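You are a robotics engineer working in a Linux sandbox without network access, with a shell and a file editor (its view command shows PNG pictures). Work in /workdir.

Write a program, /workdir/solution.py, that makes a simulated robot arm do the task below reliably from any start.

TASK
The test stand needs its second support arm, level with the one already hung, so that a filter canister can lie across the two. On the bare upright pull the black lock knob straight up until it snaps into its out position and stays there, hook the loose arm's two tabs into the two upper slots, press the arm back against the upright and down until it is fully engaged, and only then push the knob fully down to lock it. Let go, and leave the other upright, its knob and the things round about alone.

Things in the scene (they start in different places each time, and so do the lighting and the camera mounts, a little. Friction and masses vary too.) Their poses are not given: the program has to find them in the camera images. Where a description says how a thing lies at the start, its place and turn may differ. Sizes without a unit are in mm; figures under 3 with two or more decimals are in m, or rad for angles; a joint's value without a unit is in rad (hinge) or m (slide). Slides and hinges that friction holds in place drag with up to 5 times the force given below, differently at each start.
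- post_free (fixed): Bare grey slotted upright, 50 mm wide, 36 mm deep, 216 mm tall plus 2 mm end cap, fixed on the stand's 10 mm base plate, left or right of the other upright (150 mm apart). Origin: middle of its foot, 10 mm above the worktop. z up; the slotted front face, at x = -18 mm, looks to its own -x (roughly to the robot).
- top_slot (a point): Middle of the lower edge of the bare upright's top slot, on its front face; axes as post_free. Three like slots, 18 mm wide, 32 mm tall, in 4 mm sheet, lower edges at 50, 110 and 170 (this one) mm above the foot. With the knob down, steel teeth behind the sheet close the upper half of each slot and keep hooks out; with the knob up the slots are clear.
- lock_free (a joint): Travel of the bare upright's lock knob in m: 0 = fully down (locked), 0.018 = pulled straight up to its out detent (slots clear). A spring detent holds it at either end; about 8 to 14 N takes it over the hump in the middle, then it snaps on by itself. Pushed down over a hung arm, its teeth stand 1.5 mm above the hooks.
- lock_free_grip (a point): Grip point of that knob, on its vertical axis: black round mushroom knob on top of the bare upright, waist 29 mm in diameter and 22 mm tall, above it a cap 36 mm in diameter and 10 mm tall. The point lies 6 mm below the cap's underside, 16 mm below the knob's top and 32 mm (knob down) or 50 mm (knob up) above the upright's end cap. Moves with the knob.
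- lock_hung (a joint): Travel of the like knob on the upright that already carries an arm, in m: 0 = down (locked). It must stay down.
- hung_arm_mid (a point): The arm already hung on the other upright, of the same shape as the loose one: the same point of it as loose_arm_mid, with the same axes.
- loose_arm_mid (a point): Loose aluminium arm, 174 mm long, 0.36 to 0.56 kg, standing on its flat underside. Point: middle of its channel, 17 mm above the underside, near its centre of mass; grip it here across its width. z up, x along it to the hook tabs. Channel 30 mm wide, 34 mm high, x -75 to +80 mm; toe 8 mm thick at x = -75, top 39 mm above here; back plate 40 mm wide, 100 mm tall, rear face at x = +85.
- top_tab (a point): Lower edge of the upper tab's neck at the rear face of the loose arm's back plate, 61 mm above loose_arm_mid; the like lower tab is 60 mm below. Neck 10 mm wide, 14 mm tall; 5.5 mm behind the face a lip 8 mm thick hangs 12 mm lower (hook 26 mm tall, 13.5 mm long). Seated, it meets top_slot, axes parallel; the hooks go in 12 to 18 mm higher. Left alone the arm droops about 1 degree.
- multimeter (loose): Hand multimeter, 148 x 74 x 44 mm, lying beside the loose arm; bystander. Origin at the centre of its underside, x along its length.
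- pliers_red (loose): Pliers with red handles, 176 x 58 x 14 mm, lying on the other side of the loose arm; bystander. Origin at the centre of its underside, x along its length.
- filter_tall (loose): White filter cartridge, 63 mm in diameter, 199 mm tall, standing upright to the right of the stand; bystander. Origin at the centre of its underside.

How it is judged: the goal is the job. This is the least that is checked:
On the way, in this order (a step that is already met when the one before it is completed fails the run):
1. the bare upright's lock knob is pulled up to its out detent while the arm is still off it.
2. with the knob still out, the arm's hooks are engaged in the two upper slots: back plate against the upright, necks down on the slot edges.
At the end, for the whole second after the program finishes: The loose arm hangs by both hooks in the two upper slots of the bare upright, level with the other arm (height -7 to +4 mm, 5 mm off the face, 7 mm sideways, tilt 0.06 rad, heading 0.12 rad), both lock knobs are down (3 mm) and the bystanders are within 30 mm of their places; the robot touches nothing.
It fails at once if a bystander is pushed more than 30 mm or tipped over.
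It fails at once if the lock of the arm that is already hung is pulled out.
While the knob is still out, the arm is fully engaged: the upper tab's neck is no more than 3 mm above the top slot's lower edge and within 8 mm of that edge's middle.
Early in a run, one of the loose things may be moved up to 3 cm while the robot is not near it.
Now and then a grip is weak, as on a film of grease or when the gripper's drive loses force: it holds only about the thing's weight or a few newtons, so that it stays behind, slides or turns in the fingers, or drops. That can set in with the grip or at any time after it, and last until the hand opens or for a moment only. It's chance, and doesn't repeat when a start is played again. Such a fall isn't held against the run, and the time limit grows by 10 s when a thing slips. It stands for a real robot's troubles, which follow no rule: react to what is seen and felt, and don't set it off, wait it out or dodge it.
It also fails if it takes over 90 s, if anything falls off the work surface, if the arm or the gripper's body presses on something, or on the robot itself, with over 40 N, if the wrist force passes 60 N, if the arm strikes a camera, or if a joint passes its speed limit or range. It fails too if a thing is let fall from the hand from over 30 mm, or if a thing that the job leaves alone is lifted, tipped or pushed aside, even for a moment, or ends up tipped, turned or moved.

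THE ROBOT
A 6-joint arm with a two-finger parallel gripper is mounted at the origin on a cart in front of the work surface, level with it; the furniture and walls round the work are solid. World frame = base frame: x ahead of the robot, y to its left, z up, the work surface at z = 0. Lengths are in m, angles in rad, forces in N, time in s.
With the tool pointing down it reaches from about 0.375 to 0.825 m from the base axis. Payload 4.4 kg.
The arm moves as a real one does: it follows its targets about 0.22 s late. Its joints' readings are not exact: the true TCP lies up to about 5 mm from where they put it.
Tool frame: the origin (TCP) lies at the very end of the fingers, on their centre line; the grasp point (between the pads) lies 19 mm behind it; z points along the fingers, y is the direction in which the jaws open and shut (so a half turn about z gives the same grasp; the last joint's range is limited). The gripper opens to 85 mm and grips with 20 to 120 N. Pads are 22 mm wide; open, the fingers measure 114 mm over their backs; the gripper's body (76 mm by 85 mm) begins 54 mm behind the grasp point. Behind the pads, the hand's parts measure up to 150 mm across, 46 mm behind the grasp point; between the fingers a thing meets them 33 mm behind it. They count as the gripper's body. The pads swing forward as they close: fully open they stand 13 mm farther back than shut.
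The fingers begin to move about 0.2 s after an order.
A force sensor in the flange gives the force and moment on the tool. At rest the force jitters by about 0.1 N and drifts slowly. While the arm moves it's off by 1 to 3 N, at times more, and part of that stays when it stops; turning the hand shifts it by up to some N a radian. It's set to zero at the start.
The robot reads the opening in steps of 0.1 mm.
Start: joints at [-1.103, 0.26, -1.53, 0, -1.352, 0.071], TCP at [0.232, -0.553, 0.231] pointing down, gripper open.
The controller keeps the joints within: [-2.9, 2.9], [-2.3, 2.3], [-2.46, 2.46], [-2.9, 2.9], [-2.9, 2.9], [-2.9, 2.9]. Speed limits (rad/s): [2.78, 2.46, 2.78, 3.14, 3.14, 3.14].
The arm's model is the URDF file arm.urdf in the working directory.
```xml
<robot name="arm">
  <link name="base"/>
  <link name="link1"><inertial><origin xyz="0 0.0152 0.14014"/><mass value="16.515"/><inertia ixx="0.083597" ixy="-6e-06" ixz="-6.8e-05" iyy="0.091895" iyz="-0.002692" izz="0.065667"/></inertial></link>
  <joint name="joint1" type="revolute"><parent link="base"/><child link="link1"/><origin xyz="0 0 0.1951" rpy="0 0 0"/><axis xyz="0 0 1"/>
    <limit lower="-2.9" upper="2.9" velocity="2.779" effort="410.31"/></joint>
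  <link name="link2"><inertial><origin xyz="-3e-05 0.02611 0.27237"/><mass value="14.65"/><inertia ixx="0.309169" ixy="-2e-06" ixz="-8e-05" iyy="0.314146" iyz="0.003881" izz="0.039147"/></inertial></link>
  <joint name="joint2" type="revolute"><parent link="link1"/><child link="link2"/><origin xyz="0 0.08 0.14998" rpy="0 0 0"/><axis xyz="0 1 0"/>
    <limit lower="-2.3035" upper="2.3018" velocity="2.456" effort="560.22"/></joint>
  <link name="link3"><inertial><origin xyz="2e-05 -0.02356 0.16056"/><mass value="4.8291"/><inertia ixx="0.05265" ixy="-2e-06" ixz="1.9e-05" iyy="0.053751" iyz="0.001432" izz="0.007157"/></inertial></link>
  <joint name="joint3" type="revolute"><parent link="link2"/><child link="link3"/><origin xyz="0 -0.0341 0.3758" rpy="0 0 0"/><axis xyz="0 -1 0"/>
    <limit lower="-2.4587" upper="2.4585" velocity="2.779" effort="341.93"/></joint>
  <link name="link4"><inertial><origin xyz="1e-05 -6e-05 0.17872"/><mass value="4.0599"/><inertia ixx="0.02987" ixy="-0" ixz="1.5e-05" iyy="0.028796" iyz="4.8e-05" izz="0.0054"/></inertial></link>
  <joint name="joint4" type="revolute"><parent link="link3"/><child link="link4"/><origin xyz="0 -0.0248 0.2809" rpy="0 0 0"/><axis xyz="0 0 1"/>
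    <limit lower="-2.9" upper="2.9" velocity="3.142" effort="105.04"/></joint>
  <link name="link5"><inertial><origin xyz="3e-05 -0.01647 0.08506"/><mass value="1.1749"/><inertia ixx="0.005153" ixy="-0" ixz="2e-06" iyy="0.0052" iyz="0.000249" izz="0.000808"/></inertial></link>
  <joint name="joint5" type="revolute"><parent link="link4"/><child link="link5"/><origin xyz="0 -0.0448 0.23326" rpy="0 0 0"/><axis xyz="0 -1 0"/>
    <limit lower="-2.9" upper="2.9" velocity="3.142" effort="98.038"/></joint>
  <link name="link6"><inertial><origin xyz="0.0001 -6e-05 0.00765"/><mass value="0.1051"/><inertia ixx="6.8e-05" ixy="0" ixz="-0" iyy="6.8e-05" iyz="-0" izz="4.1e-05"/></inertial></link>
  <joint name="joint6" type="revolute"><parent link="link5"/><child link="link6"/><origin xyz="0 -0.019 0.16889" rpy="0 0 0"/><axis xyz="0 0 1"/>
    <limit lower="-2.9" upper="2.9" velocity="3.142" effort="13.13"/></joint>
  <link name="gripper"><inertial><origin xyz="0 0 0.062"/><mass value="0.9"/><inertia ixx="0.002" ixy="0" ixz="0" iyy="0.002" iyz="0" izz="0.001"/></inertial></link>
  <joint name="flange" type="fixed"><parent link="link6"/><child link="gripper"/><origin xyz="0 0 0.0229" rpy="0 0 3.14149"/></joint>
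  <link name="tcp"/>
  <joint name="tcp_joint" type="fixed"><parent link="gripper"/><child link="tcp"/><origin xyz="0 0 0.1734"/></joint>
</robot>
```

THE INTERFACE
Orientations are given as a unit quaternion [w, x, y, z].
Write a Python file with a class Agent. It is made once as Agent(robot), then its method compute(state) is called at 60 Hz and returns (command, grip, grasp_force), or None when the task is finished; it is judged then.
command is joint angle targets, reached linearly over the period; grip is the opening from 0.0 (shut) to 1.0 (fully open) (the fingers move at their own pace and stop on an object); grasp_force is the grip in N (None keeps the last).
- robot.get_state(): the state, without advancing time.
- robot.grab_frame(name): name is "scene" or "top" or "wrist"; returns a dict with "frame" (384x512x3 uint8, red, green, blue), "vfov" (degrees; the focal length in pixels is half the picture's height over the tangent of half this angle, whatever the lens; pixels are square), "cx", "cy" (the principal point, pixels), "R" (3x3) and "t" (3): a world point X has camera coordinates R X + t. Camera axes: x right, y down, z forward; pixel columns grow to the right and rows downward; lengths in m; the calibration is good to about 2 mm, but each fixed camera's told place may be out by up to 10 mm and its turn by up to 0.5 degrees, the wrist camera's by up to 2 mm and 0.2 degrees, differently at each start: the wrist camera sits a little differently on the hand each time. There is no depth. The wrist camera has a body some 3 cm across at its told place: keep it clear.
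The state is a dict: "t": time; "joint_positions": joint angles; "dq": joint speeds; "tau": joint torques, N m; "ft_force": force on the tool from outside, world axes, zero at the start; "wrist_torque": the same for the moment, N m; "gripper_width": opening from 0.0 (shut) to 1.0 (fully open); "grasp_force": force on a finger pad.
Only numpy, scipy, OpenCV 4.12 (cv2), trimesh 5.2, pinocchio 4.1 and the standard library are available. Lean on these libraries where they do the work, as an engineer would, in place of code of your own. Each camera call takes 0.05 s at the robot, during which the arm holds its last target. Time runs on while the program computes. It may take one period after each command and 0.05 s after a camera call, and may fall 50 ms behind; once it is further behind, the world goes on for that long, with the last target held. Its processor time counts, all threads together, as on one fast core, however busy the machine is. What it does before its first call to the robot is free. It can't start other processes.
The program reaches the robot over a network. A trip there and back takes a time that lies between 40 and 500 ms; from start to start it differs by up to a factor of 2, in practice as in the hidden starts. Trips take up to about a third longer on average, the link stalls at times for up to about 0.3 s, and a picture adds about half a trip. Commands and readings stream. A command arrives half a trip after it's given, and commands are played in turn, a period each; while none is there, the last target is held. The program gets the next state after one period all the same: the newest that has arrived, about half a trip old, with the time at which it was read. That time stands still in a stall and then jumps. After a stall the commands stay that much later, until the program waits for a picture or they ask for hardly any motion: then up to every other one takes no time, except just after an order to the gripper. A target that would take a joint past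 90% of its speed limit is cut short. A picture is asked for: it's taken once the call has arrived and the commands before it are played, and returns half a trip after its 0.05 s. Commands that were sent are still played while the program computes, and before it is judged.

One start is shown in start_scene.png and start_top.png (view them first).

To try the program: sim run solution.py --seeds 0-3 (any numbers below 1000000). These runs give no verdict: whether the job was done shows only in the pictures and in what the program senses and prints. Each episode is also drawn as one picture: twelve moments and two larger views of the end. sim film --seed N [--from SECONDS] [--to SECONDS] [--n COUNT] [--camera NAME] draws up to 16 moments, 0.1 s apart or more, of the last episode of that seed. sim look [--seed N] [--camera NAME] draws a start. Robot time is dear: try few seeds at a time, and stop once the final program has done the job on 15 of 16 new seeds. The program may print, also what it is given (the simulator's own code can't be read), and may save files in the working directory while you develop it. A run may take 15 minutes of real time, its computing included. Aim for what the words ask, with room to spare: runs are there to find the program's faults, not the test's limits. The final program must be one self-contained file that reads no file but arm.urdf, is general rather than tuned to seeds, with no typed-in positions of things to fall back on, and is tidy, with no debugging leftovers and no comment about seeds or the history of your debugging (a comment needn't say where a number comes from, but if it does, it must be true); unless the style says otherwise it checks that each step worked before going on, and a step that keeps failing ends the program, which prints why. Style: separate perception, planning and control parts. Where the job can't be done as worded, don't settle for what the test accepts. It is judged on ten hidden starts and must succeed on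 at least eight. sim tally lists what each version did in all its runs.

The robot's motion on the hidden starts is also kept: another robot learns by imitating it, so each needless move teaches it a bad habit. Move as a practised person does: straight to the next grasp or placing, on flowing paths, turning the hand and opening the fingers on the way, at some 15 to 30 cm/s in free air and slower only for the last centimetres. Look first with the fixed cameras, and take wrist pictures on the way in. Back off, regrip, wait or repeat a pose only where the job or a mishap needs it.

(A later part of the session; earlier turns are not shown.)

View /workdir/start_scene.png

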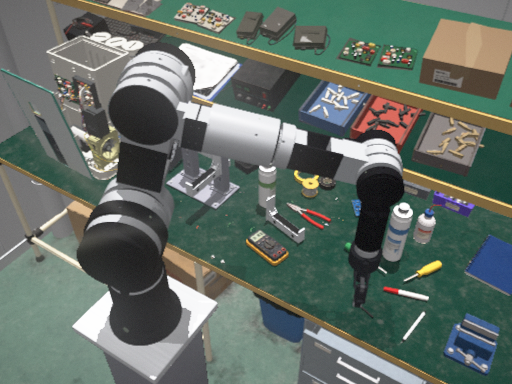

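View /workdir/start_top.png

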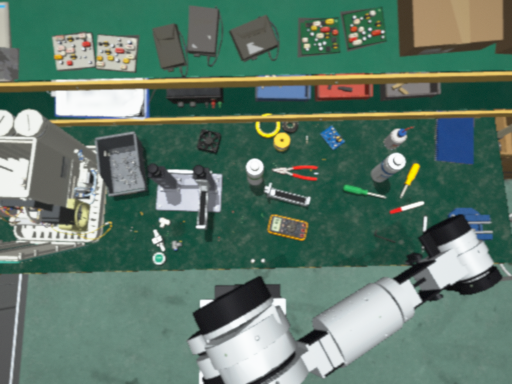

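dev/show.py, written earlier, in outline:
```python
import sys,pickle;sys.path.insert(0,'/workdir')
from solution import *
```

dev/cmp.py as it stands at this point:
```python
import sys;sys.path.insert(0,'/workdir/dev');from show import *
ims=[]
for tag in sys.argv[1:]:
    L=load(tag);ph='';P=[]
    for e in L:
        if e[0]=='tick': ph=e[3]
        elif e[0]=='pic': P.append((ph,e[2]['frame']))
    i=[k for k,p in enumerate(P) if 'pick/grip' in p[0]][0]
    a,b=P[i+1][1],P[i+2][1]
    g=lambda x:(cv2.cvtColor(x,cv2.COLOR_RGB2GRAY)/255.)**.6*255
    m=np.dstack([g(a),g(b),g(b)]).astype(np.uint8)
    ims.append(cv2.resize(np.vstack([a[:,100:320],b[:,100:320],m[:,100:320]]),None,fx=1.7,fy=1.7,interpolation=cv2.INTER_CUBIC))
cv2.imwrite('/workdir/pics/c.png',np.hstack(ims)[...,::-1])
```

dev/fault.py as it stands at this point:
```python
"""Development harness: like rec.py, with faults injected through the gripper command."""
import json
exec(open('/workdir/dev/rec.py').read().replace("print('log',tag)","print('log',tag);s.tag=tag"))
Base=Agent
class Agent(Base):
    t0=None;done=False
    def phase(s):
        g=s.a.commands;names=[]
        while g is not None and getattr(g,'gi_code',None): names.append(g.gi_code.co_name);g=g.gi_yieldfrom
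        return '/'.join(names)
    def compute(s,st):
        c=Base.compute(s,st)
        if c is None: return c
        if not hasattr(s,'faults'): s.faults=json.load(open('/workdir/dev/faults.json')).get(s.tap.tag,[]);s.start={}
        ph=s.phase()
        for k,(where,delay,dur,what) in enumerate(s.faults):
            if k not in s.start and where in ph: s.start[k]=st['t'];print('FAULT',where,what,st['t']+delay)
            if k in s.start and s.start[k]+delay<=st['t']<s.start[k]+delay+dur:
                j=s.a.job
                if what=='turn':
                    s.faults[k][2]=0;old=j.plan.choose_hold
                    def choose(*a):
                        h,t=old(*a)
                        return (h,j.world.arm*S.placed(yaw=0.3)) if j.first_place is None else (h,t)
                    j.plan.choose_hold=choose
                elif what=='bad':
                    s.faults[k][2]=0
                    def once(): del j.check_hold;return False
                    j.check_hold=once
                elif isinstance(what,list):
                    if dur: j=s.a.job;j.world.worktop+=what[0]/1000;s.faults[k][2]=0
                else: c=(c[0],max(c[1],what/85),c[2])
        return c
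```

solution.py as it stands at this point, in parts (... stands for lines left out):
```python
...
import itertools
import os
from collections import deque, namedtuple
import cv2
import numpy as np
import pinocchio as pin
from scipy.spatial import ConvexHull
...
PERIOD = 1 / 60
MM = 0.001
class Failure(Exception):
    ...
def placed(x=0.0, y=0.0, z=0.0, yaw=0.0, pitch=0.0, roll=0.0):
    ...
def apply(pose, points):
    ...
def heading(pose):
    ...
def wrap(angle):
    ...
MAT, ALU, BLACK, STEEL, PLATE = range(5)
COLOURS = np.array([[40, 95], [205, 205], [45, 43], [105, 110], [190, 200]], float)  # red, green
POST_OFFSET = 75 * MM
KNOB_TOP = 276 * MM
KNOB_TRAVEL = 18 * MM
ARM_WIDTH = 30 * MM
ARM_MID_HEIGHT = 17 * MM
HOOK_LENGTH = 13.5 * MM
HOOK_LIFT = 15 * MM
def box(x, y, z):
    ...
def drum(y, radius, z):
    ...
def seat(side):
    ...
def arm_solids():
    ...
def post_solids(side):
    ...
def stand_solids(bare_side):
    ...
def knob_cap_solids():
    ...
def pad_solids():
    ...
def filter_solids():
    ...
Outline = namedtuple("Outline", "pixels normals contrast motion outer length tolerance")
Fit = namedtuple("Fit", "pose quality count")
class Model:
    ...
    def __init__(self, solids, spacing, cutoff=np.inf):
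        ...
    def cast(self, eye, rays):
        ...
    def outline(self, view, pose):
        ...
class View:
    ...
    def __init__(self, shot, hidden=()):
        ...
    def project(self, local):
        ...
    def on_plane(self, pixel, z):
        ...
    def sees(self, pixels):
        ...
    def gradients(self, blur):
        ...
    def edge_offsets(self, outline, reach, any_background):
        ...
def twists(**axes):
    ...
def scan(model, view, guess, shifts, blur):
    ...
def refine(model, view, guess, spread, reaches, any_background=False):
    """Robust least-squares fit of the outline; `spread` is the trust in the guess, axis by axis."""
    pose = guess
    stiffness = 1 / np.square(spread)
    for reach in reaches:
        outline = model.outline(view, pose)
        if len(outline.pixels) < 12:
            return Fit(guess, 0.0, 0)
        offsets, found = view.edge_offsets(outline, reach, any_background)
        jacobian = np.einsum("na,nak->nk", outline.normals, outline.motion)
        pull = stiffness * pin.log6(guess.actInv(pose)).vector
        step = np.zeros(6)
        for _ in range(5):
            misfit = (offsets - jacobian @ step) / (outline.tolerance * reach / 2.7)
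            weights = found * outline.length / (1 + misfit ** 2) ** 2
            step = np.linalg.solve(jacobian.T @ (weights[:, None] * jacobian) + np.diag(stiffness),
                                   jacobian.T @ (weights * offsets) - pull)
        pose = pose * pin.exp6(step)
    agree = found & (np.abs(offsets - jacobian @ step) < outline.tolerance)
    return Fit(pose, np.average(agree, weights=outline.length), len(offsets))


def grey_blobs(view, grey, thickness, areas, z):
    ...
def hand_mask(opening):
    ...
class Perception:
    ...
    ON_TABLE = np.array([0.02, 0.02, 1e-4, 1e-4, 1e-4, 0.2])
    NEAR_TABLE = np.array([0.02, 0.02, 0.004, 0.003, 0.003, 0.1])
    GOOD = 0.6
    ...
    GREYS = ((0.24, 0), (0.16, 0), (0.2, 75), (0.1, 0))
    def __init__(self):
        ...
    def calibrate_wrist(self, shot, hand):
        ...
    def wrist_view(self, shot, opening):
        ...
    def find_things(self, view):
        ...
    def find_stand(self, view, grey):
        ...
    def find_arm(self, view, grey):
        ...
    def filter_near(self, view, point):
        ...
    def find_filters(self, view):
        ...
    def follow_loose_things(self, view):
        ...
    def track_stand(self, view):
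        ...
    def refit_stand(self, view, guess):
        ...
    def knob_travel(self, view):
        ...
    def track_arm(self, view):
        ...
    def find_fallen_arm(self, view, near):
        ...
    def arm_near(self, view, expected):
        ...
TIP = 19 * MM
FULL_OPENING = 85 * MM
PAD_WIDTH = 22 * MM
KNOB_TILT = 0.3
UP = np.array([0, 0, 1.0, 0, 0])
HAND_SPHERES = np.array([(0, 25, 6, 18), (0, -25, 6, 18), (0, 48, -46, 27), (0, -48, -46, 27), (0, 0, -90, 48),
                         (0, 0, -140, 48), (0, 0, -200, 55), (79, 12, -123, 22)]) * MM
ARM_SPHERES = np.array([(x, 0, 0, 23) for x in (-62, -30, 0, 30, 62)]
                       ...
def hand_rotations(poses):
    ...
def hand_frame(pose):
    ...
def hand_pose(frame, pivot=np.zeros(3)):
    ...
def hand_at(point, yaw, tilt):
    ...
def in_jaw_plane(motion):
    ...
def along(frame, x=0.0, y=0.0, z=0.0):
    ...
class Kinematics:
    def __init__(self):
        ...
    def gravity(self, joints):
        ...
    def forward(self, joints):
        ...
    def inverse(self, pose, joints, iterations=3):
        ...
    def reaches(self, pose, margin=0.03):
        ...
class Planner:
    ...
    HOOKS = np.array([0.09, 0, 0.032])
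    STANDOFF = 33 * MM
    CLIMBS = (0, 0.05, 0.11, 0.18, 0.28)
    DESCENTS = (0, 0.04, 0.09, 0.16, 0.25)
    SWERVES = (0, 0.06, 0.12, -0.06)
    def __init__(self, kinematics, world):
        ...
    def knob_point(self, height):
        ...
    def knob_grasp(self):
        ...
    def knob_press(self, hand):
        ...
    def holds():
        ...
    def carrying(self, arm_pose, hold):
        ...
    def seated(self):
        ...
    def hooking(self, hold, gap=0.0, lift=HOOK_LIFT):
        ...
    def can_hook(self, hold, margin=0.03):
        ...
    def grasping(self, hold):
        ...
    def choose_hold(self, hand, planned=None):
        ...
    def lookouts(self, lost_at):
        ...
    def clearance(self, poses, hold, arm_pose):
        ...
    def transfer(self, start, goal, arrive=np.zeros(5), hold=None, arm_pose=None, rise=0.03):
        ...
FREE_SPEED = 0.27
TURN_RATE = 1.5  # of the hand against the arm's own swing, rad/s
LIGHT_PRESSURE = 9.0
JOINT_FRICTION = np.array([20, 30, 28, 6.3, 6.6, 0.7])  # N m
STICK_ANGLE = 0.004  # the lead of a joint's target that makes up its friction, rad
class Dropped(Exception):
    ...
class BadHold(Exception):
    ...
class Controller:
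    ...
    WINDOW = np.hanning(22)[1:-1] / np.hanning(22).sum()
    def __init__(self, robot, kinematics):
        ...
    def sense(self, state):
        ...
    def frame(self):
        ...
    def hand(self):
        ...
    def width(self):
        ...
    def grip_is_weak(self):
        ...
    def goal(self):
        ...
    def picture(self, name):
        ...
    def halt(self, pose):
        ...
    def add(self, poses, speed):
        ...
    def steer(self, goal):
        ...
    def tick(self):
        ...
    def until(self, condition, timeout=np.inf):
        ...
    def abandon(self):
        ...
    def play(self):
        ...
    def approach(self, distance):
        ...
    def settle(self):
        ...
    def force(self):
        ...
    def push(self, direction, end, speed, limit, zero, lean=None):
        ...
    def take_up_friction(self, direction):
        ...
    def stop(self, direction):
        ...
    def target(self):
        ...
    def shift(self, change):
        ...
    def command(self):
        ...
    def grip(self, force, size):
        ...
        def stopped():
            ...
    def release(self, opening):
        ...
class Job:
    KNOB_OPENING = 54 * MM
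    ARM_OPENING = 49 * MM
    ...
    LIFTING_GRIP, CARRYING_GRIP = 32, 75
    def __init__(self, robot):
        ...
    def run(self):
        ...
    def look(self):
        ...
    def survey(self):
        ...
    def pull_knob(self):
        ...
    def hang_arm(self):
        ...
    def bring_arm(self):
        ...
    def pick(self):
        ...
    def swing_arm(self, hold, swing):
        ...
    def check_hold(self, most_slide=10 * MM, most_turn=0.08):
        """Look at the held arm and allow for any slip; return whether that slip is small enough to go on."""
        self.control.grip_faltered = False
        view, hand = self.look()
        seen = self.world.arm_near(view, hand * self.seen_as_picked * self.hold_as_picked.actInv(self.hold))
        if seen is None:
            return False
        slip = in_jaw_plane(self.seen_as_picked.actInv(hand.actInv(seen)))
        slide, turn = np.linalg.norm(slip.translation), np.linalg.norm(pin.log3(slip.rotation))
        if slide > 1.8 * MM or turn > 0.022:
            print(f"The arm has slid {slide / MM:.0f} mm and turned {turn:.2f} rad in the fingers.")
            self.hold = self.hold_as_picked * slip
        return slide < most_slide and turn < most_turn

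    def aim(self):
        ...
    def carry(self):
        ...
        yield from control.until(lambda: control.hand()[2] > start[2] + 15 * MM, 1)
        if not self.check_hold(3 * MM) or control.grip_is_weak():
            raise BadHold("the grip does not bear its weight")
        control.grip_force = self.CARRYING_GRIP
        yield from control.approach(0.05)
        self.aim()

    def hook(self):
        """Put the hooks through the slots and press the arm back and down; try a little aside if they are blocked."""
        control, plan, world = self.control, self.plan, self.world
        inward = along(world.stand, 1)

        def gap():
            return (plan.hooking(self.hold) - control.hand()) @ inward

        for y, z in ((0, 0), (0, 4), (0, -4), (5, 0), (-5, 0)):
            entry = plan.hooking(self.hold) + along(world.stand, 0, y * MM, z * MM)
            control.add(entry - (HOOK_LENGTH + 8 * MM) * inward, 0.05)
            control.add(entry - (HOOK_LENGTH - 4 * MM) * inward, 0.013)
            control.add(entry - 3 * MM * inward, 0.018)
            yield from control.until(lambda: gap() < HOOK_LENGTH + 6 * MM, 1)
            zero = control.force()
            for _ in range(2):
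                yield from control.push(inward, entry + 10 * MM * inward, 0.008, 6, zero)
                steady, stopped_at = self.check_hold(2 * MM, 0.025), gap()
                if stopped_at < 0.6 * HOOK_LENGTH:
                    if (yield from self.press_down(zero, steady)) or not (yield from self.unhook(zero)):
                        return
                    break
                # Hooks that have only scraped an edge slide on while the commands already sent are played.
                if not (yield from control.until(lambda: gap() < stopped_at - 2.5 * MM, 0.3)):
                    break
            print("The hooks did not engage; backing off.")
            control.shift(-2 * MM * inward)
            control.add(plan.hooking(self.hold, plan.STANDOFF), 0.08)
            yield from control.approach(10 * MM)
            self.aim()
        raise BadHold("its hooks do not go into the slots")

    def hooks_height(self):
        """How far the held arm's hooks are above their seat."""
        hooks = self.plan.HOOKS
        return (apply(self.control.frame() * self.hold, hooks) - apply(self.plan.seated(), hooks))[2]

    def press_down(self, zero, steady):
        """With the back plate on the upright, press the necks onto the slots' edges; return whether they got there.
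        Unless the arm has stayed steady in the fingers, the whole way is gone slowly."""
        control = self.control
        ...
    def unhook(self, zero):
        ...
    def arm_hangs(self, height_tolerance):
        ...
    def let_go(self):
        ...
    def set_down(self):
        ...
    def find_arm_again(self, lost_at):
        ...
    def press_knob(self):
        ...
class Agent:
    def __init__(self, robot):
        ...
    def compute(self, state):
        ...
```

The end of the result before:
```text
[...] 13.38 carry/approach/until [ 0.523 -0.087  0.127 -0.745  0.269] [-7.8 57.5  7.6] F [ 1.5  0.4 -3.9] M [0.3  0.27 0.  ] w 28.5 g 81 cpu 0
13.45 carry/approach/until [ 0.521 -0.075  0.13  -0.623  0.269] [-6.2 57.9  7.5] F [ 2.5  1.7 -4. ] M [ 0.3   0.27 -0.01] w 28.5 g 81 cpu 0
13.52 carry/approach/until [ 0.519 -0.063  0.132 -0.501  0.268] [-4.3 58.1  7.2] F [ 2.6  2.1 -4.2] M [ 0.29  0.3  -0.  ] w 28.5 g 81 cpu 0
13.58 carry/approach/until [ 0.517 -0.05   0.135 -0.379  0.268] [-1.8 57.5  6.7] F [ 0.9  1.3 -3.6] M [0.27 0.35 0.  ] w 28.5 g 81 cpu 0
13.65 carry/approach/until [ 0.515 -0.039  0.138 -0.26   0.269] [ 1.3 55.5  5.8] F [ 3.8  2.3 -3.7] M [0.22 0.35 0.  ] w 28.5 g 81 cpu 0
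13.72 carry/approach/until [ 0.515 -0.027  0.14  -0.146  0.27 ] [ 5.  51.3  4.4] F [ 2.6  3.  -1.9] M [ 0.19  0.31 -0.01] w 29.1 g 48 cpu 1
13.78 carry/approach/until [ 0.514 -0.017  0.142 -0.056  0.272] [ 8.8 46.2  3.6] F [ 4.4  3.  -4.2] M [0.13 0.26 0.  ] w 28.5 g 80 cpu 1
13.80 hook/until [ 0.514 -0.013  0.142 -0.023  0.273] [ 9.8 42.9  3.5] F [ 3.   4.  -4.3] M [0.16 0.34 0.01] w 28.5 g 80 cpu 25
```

```bash
cd /workdir && cat > dev/sfit.py <<'E'
import sys,glob,os;sys.path.insert(0,'/workdir/dev');from show import *
import solution as S
W=Perception();cases=[]
for f in sorted(glob.glob('/workdir/data/run_*.pkl'),key=os.path.getmtime):
    tag=f[-9:-4];L=load(tag);ph='';ev=[];w=0
    for e in L:
        if e[0]=='tick': ph=e[3]
        elif e[0]=='pic': ev.append([e[2],ph,e[3]['gripper_width']*.085,None])
        elif e[0]=='fit' and ev and (ev[-1][3] is None or e[2]>ev[-1][3][1]): ev[-1][3]=(pin.SE3(e[1]),e[2])
    i=[k for k,v in enumerate(ev) if 'pick/grip' in v[1] and v[3]]
    if not i or tag in('327c3','64d7d','27082','802b9','fa6a1'): continue
    i=i[0];vs=[View(v[0],hand_mask(v[2])) for v in ev[i:i+4] if .025<v[2]<.032]
    ref=vs[0].from_world*ev[i][3][0];cases.append((tag,'A' if ref.rotation[1,0]>0 else 'B',ref,vs))
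cases.sort(key=lambda c:c[1])
spread=np.array([0.004,0.002,0.003,0.004,0.015,0.02])
def variant(reaches,anyb,again=None):
    def f(v,g):
        r=refine(W.arm_model,v,g,spread,reaches,anyb)
        if again: r=refine(W.arm_model,v,r.pose,spread,*again)
        return r
    return f
V={'now':variant((6,4,2,2),True),'noany':variant((6,4,2,2),False),'short':variant((3,2,2),True),'again':variant((6,4,2,2),False,((2,2),True)),'no+':variant((6,4,2,2),False,((2,2),False))}
if __name__=='__main__':
  for name,f in V.items():
    print(name)
    for tag,h,ref,vs in cases:
        r0=vs[0].from_world*f(vs[0],vs[0].from_world.inverse()*ref).pose;out=[]
        for v in vs[2:]:
            o=[]
            for p in (placed(),placed(z=.004),placed(z=.002,pitch=-.02)):
                r=f(v,v.from_world.inverse()*r0*p);d=r0.actInv(v.from_world*r.pose);o.append('%5.1f'%((apply(d,Planner.HOOKS)-Planner.HOOKS)[2]*1e3))
            out.append(' '.join(o)+' q%.2f'%r.quality)
        if h=='A' or tag in('f600b','6d226','16567','9f288','ffc74'): print('  ',tag,h,' | '.join(out))
E
python dev/sfit.py
```

```text
now
   c6a9f A   0.6   0.8   1.3 q0.82
   f6d70 A  -1.3  -1.1  -0.6 q0.74 |  -1.8  -1.3  -0.9 q0.80
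   98537 A  -2.1  -1.9  -1.4 q0.83 |  -1.3  -1.2  -0.6 q0.82
   ee6af A   0.6   0.8   1.3 q0.79 |   0.6   0.8   1.3 q0.78
   cdf1c A  -2.3  -2.0  -1.5 q0.82 |  -2.9  -2.6  -2.1 q0.83
   aa3de A  -2.0  -1.8  -1.3 q0.81 |  -2.5  -2.2  -1.5 q0.81
   0029f A  -2.6  -2.4  -1.8 q0.80 |  -3.0  -2.6  -2.0 q0.80
   6d226 B  -4.6  -4.5  -4.1 q0.81
   9f288 B   0.2   0.5   0.4 q0.88 |  -1.0  -0.2  -0.7 q0.82
   16567 B  -0.5  -0.4  -0.3 q0.81 |  -1.4  -1.4  -1.0 q0.78
   ffc74 B  -0.0   2.4   0.1 q0.76 |  -0.7   2.3  -0.5 q0.68
   f600b B  -2.7  -0.7   0.3 q0.73 |  -1.9   4.4   1.2 q0.66
noany
   c6a9f A   0.6   0.8   1.3 q0.82
   f6d70 A  -1.3  -1.0  -0.6 q0.75 |  -2.0  -1.6  -1.0 q0.76
   98537 A  -2.1  -1.9  -1.4 q0.82 |  -1.3  -1.2  -0.6 q0.82
   ee6af A   0.6   0.9   1.3 q0.78 |   0.2   0.5   0.9 q0.64
   cdf1c A  -2.3  -2.0  -1.5 q0.82 |  -2.9  -2.6  -2.1 q0.79
   aa3de A  -2.0  -1.8  -1.3 q0.81 |  -2.5  -2.2  -1.5 q0.81
   0029f A  -2.6  -2.4  -1.8 q0.80 |  -3.2  -2.9  -2.3 q0.76
   6d226 B  -4.4  -4.3  -2.7 q0.69
   9f288 B   0.1   0.4   2.0 q0.82 |  -0.9  -0.4  -0.7 q0.76
   16567 B  -0.5  -0.4  -0.3 q0.77 |  -1.6  -1.6  -1.2 q0.76
   ffc74 B   0.2   0.5   0.3 q0.72 |  -0.7   2.3  -0.5 q0.67
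   f600b B  -2.7   0.4  -2.6 q0.80 |  -1.7  -1.6  -0.8 q0.70
short
   c6a9f A   0.6   2.0   1.3 q0.82
   f6d70 A  -1.2   0.0  -0.9 q0.81 |  -1.7   0.6  -0.8 q0.80
   98537 A  -2.1  -0.6  -1.4 q0.83 |  -1.4   0.3  -0.7 q0.82
   ee6af A   0.6   2.5   1.3 q0.79 |   0.5   1.2   1.3 q0.78
   cdf1c A  -2.3  -0.7  -1.5 q0.82 |  -2.9  -1.2  -0.0 q0.83
   aa3de A  -1.9  -0.8  -1.2 q0.81 |  -2.5  -0.6  -1.6 q0.82
   0029f A  -2.6  -1.3  -1.8 q0.80 |  -3.0  -1.5  -2.0 q0.80
   6d226 B  -4.2  -1.7  -2.1 q0.79
   9f288 B   0.2   0.5   0.4 q0.87 |  -0.9   0.2  -0.4 q0.84
   16567 B  -1.3   1.8   0.3 q0.79 |  -2.2   0.8   2.4 q0.79
   ffc74 B  -0.0   0.6   0.2 q0.76 |  -0.7  -0.3  -0.3 q0.68
   f600b B  -2.7   1.0   1.0 q0.70 |  -1.0   4.6   3.9 q0.61
again
   c6a9f A   0.7   0.8   0.9 q0.82
   f6d70 A  -1.2  -1.1  -1.0 q0.75 |  -1.9  -1.8  -1.5 q0.81
   98537 A  -2.4  -2.4  -2.2 q0.83 |  -1.3  -1.3  -1.2 q0.83
   ee6af A   0.8   0.8   0.9 q0.79 |   0.5   0.5   0.7 q0.77
   cdf1c A  -2.6  -2.6  -2.4 q0.82 |  -3.4  -3.4  -3.2 q0.81
   aa3de A  -2.2  -2.1  -2.0 q0.81 |  -2.7  -2.7  -2.4 q0.83
   0029f A  -2.9  -2.9  -2.7 q0.79 |  -3.3  -3.3  -3.1 q0.80
   6d226 B  -4.7  -4.7  -3.0 q0.81
   9f288 B   0.2   0.3   0.3 q0.88 |  -1.1  -1.0  -1.0 q0.81
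   16567 B  -0.5  -0.5  -0.5 q0.81 |  -1.6  -1.5  -1.5 q0.80
   ffc74 B  -0.1   0.5  -0.1 q0.78 |  -0.6   2.2  -0.6 q0.67
   f600b B  -2.5  -1.4  -2.5 q0.88 |  -1.7  -1.0  -0.6 q0.76
no+
   c6a9f A   0.7   0.8   0.9 q0.82
   f6d70 A  -1.4  -1.3  -1.1 q0.72 |  -2.1  -2.0  -1.8 q0.78
   98537 A  -2.4  -2.4  -2.2 q0.83 |  -1.3  -1.3  -1.2 q0.83
   ee6af A   0.8   0.8   0.9 q0.78 |   0.2   0.2   0.3 q0.62
   cdf1c A  -2.6  -2.6  -2.4 q0.82 |  -3.4  -3.4  -3.2 q0.80
   aa3de A  -2.2  -2.1  -2.0 q0.81 |  -2.7  -2.7  -2.4 q0.83
   0029f A  -2.9  -2.9  -2.7 q0.79 |  -3.6  -3.5  -3.3 q0.77
   6d226 B  -4.5  -4.4  -3.4 q0.67
   9f288 B  -0.0  -0.1   1.6 q0.81 |  -1.0  -1.0  -1.1 q0.77
   16567 B  -0.5  -0.5  -0.5 q0.77 |  -1.6  -1.6  -1.5 q0.78
   ffc74 B   0.1   0.2   0.1 q0.72 |  -0.8   2.1  -0.7 q0.67
   f600b B  -2.7  -2.6  -2.7 q0.80 |  -1.8  -1.3  -1.1 q0.69
```

```bash
cd /workdir && cat > dev/sfit2.py <<'E'
from sfit import *
import matplotlib
E
cat > dev/sfit2.py <<'E'
from sfit import *
ims=[]
for tag,h,ref,vs in cases:
    if tag not in('98537','ee6af','aa3de','0029f','cdf1c'):continue
    col=[]
    for v in (vs[0],vs[2]):
        o=W.arm_model.outline(v,v.from_world.inverse()*ref);off,fd=v.edge_offsets(o,2,True)
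        im=cv2.resize(v.rgb[70:335,150:290],None,fx=3,fy=3,interpolation=cv2.INTER_CUBIC)
        for p,n,d,k in zip(o.pixels,o.normals,off,fd):
            a=(p-(150,70)+.5)*3;b=a+n*d*15
            cv2.line(im,tuple(np.int32(a)),tuple(np.int32(b)),(255,0,255) if k else (0,255,255),1);cv2.circle(im,tuple(np.int32(a)),1,(255,0,0),-1)
        col.append(im)
    ims.append(np.vstack(col))
cv2.imwrite('/workdir/pics/c.png',np.hstack(ims)[...,::-1])
E
cd dev && python sfit2.py
```

View /workdir/pics/c.png

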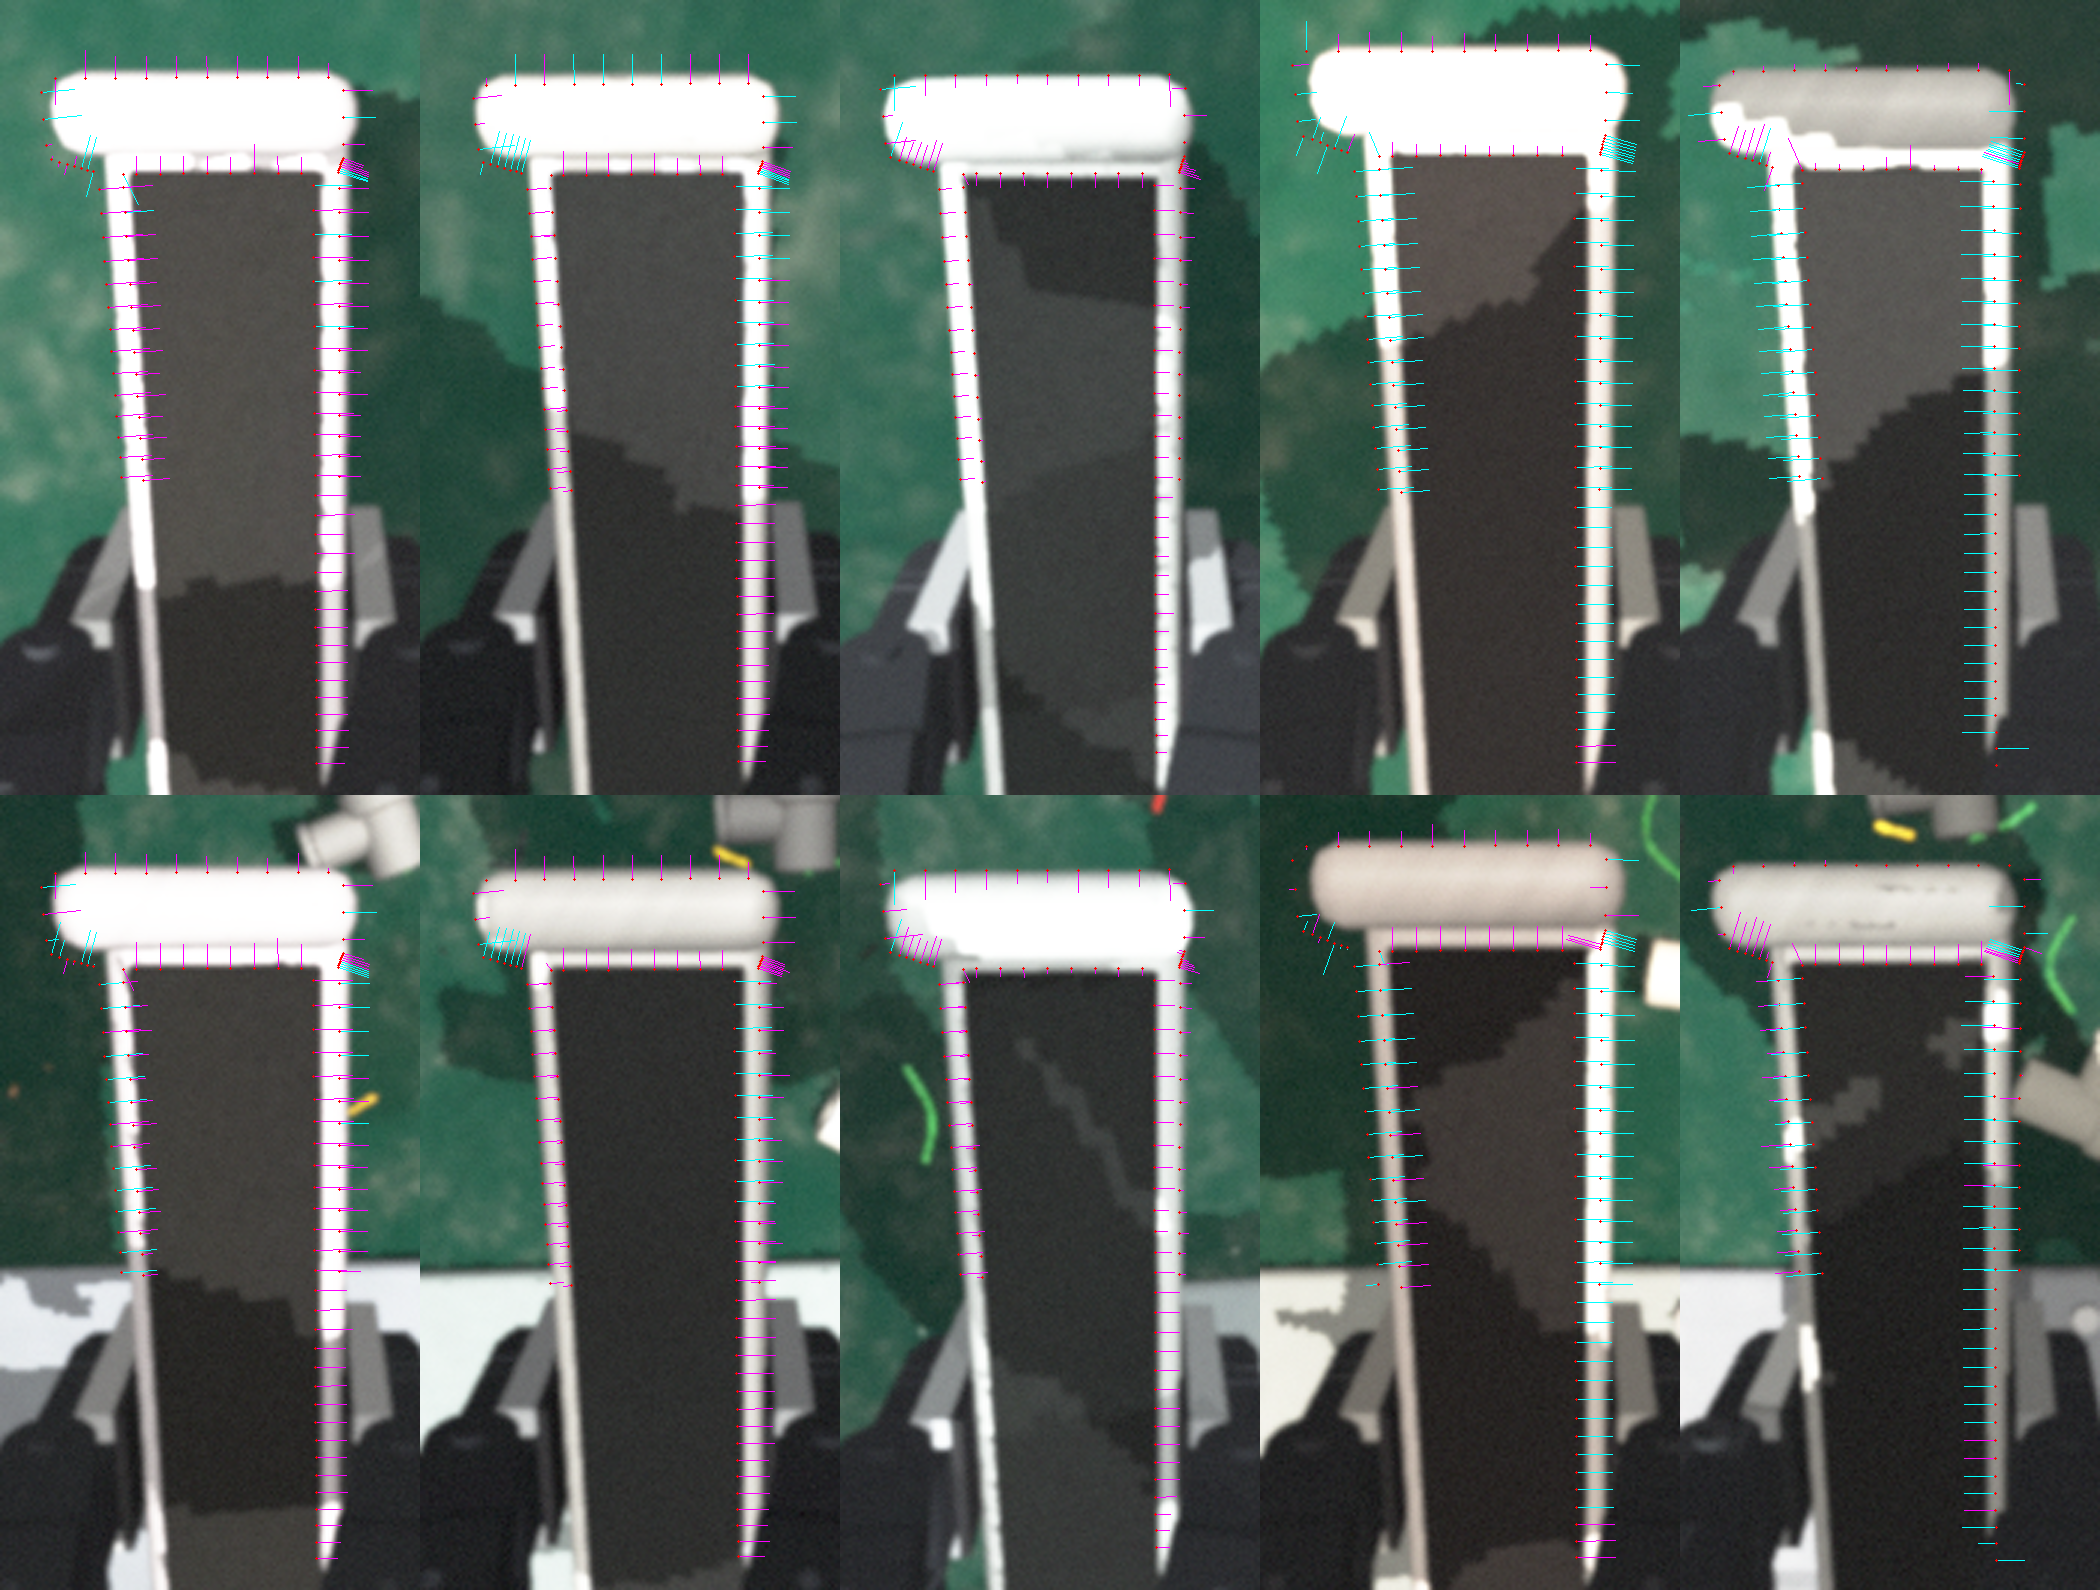

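```bash
cd /workdir && cat > dev/sfit3.py <<'E'
from sfit import *
def solve(J,d,w0,tol,spread):
    step=np.zeros(6)
    for _ in range(8):
        w=w0/(1+((d-J@step)/tol)**2)**2
        step=np.linalg.solve(J.T@(w[:,None]*J)+np.diag(1/spread**2),J.T@(w*d))
    return step
for tag,h,ref,vs in cases:
    if h!='A':continue
    p0=V['now'](vs[0],vs[0].from_world.inverse()*ref).pose
    o=W.arm_model.outline(vs[0],p0);a,fa=vs[0].edge_offsets(o,3,True)
    J=np.einsum("na,nak->nk",o.normals,o.motion);out=[]
    for v in vs[1:]:
        b,fb=v.edge_offsets(o,3,True)
        s=solve(J,b-a,(fa&fb)*o.length,1.0,spread);m=pin.exp6(s)
        out.append('z%5.1f hk%5.1f'%(s[2]*1e3,(apply(m,Planner.HOOKS)-Planner.HOOKS)[2]*1e3))
    print(tag,' | '.join(out))
    if tag in('0029f','98537'):
        b,fb=vs[2].edge_offsets(o,3,True)
        for p,n,x,y,k,l,ou in zip(o.pixels,o.normals,a,b,fa&fb,o.length,o.outer):
            if l>.5 and int(p[1])%3==0: print('   ',p.round(),n.round(1),'%5.2f %5.2f'%(x,y-x),k,ou)
E
cd dev && python sfit3.py
```

```text
c6a9f z -0.0 hk -0.1 | z  0.3 hk  0.5
f6d70 z  0.1 hk  0.2 | z -0.7 hk -0.8 | z -0.6 hk -0.6
98537 z -0.0 hk  0.1 | z -1.0 hk -1.7 | z -1.1 hk -1.0
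    [191. 207.] [ 1.  -0.1]  0.07  0.77 True True
    [186. 148.] [ 1.  -0.1]  0.33  0.90 True True
    [265. 147.] [-1. -0.]  0.15 -0.30 True True
    [265. 163.] [-1. -0.]  0.18 -0.34 True True
    [265. 193.] [-1. -0.]  0.37 -0.18 True True
    [265. 207.] [-1. -0.]  0.29  0.01 True True
    [265. 214.] [-1. -0.]  0.27  0.04 True True
    [262.  94.] [-0. -1.] -1.93 -0.26 True True
    [252.  94.] [-0. -1.] -0.19 -0.60 True True
    [242.  94.] [-0. -1.] -0.19 -0.41 True True
    [232.  94.] [-0. -1.] -0.06 -0.50 True True
    [222.  94.] [-0. -1.] -0.08 -0.38 True True
    [211.  94.] [-0. -1.]  0.03 -0.40 True True
    [201.  94.] [-0. -1.]  0.14 -0.37 True True
    [191.  94.] [-0. -1.]  0.26 -0.67 True True
    [181.  94.] [-0. -1.]  0.28 -0.48 True True
    [171.  94.] [-0. -1.] -1.98 -0.31 True True
    [252. 126.] [-0. -1.] -0.16  0.25 True False
    [245. 126.] [-0. -1.] -0.05  0.70 True False
    [237. 126.] [-0. -1.]  0.65 -0.13 True False
    [229. 126.] [-0. -1.] -0.09  0.37 True False
    [221. 126.] [-0. -1.] -0.04  0.35 True False
    [213. 126.] [-0. -1.]  0.22  0.17 True False
    [205. 126.] [-0. -1.]  0.02  0.48 True False
    [197. 126.] [-0. -1.]  0.06  0.51 True False
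    [199. 229.] [ 1.  -0.1] -0.43 -0.80 True False
    [198. 208.] [ 1.  -0.1] -0.59 -0.24 True False
    [197. 186.] [ 1.  -0.1] -0.44 -1.52 True False
    [194. 147.] [ 1.  -0.1] -0.49 -0.25 True False
    [256. 139.] [-1.  0.] -0.29 -0.15 True False
    [256. 147.] [-1.  0.] -1.09  0.76 True False
    [257. 163.] [-1.  0.] -0.97  0.64 True False
    [257. 208.] [-1.  0.] -0.32  0.10 True False
    [257. 228.] [-1.  0.] -0.00  0.15 True False
    [257. 261.] [-1.  0.]  0.38 -0.66 True False
    [257. 267.] [-1.  0.] -0.26 -0.07 True False
    [257. 274.] [-1.  0.] -0.35  0.12 True False
    [257. 280.] [-1.  0.] -0.28  0.11 True False
    [257. 286.] [-1.  0.] -0.23  0.07 True False
    [257. 292.] [-1.  0.] -0.20 -0.02 True False
    [257. 298.] [-1.  0.] -0.19  0.00 True False
    [257. 303.] [-1.  0.] -0.26  0.04 True False
ee6af z  0.0 hk  0.1 | z -0.0 hk  0.1 | z -0.0 hk  0.2
cdf1c z -0.1 hk -0.2 | z -1.3 hk -1.9 | z -1.1 hk -2.2
aa3de z -0.0 hk  0.0 | z -1.1 hk -1.7 | z -1.7 hk -2.0
0029f z -0.3 hk -0.6 | z -1.4 hk -2.2 | z -1.5 hk -2.4
    [186. 214.] [ 1.  -0.1]  0.16  1.10 True True
    [184. 192.] [ 1.  -0.1]  0.13  0.93 True True
    [183. 178.] [ 1.  -0.1]  0.14  1.27 True True
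    [182. 163.] [ 1.  -0.1]  0.18  1.13 True True
    [180. 139.] [ 1.  -0.1]  0.34  0.88 True True
    [259. 139.] [-1. -0.]  0.04  0.16 True True
    [259. 162.] [-1. -0.]  0.24  0.24 True True
    [259. 177.] [-1. -0.]  0.36  0.40 True True
    [259. 192.] [-1. -0.]  0.48 -0.10 True True
    [259. 213.] [-1. -0.]  0.27 -0.22 True True
    [260. 115.] [-1. -0.] -0.19  0.54 True True
    [252. 312.] [ 1. -0.] -0.28 -0.14 True False
    [252. 307.] [ 1. -0.] -0.12  0.28 True False
    [252. 301.] [ 1. -0.]  0.05  0.07 True False
    [252. 253.] [ 1. -0.]  0.32 -0.06 True False
    [252. 246.] [ 1. -0.]  0.38 -0.07 True False
    [251. 220.] [ 1. -0.]  0.36  0.25 True False
    [251. 199.] [ 1. -0.]  0.56  0.16 True False
    [251. 154.] [ 1. -0.]  0.05  0.72 True False
    [251. 130.] [ 1. -0.]  0.03  1.67 True False
    [194. 228.] [ 1.  -0.1] -1.31  0.02 True False
    [193. 207.] [ 1.  -0.1] -0.41 -1.39 True False
    [192. 193.] [ 1.  -0.1] -1.29  0.11 True False
    [191. 178.] [ 1.  -0.1] -0.38 -0.46 True False
    [190. 162.] [ 1.  -0.1] -0.33 -0.68 True False
    [188. 138.] [ 1.  -0.1] -0.48 -0.67 True False
```

```bash
cd /workdir && python - <<'E'
s=open('solution.py').read()
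def rep(a,b):
    global s
    assert s.count(a)==1,a
    s=s.replace(a,b)
rep('''        if slide > 1.8 * MM or turn > 0.022:
            print(f"The arm has slid {slide / MM:.0f} mm and turned {turn:.2f} rad in the fingers.")
            self.hold = self.hold_as_picked * slip
''','''        # A change of light can pass for a small slip, the more so when the camera sees only the toe.
        doubt = (0.4 if self.hold.rotation[0, 0] > 0 else 1.2) * MM
        moved = max(slide, np.linalg.norm(apply(slip, self.plan.HOOKS) - self.plan.HOOKS), doubt)
        self.hold = self.hold_as_picked * pin.SE3.Interpolate(placed(), slip, 1 - doubt / moved)
        if moved > 3 * doubt + MM:
            print(f"The arm has slid {slide / MM:.0f} mm and turned {turn:.2f} rad in the fingers.")
''')
a=s.index('    def hook(self):');b=s.index('    def hooks_height(self):')
s=s[:a]+'''    def hook(self):
        """Engage the hooks. If they are blocked, and no fresh slip accounts for it, try a little aside."""
        control, plan, world = self.control, self.plan, self.world
        offsets = deque([(0, 0), (0, 4), (0, -4), (5, 0), (-5, 0)])
        for _ in range(6):
            aimed = plan.hooking(self.hold)
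            if (yield from self.engage(aimed + along(world.stand, 0, *np.multiply(offsets[0], MM)))):
                return
            print("The hooks did not engage; backing off.")
            control.shift(along(world.stand, -3 * MM))
            control.add(plan.hooking(self.hold, plan.STANDOFF), 0.08)
            yield from control.approach(10 * MM)
            self.aim()
            if np.linalg.norm((plan.hooking(self.hold) - aimed)[:3]) < 1.5 * MM:
                offsets.rotate(-1)
        raise BadHold("its hooks do not go into the slots")

    def engage(self, entered):
        """Put the hooks through the slots, to the hand pose `entered`, and press the arm back and down; return whether
        it holds there. The slots' mouths are passed slowly, since a blocked hook meets a stiff stop."""
        control, inward = self.control, along(self.world.stand, 1)
        mouth = entered - HOOK_LENGTH * inward
        control.add(mouth - 8 * MM * inward, 0.05)
        control.add(mouth - 3 * MM * inward, 0.014)
        yield from control.until(lambda: (mouth - control.hand()) @ inward < 6 * MM, 1)
        zero = control.force()
        if (yield from control.push(inward, mouth + 3.5 * MM * inward, 0.007, 10, zero)):
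            return False
        control.add(control.goal() + max(0, (entered - control.goal()) @ inward - 3 * MM) * inward, 0.018)
        yield from control.push(inward, entered + 10 * MM * inward, 0.008, 6, zero)
        steady = self.check_hold(3 * MM, 0.025)
        if (self.plan.hooking(self.hold) - control.hand()) @ inward > 0.6 * HOOK_LENGTH:
            return False
        return (yield from self.press_down(zero, steady)) or not (yield from self.unhook(zero))

'''+s[b:]
open('solution.py','w').write(s)
E
awk 'length>120' solution.py; python -c "
from solution import *
print(pin.SE3.Interpolate(placed(),placed(z=.004,pitch=.02),.5))
for h,c in Planner.holds(): print(h.rotation[0,0])"
python - <<'E'
import json
json.dump({"f600b":[["bring_arm/carry",0,1,[-4.5]]],"aa3de":[["bring_arm/carry",0,1,[5]]]},open('/workdir/dev/faults.json','w'))
E
sim run dev/fault.py --seeds 511,505,509 | grep -v drawn
```

```text
  R =
    0.99995           0  0.00999983
          0           1           0
-0.00999983           0     0.99995
  p = -1.00001e-05            0        0.002

0.9637708963658905
-1.0
0.9838436927881214
0.9959527330119943
seed 511: stopped at 21.99 s: the force at the wrist passed 60 N (21.99 s, 0.38 s of it while the program computed)
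  peaks (forces smoothed over 0.04 s; joint_speed as a share of its limit): {'wrist_N': 60.27, 'joint_speed': 0.65}
  printed:
    log f600b
    The knob is 18 mm out.
    FAULT bring_arm/carry [-4.5] 11.5333
    The hooks did not engage; backing off.
    Pressed the arm down to +3.3 mm from its seat; a stop was felt.
seed 505: ran (40.25 s, 0.92 s of it while the program computed)
  peaks (forces smoothed over 0.04 s; joint_speed as a share of its limit): {'wrist_N': 50.81, 'joint_speed': 0.53}
  printed:
    log aa3de
    The knob is 18 mm out.
    FAULT bring_arm/carry [5] 13.3167
    The hooks did not engage; backing off.
    The hooks did not engage; backing off.
    Pressed the arm down to -5.9 mm from its seat; a stop was felt.
    The arm does not hang on the upright.
    Stopped: the arm has fallen on its side, and the hand cannot stand it up.
seed 509: ran (28.12 s, 0.53 s of it while the program computed)
  peaks (forces smoothed over 0.04 s; joint_speed as a share of its limit): {'wrist_N': 24.34, 'joint_speed': 0.4}
  printed:
    log 0029f
    The knob is 18 mm out.
    Pressed the arm down to -1.6 mm from its seat; a stop was felt.
    Pushed the knob to -0.5 mm from fully down; a stop was felt.
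    Done: the arm is hung and locked.
3 run
```

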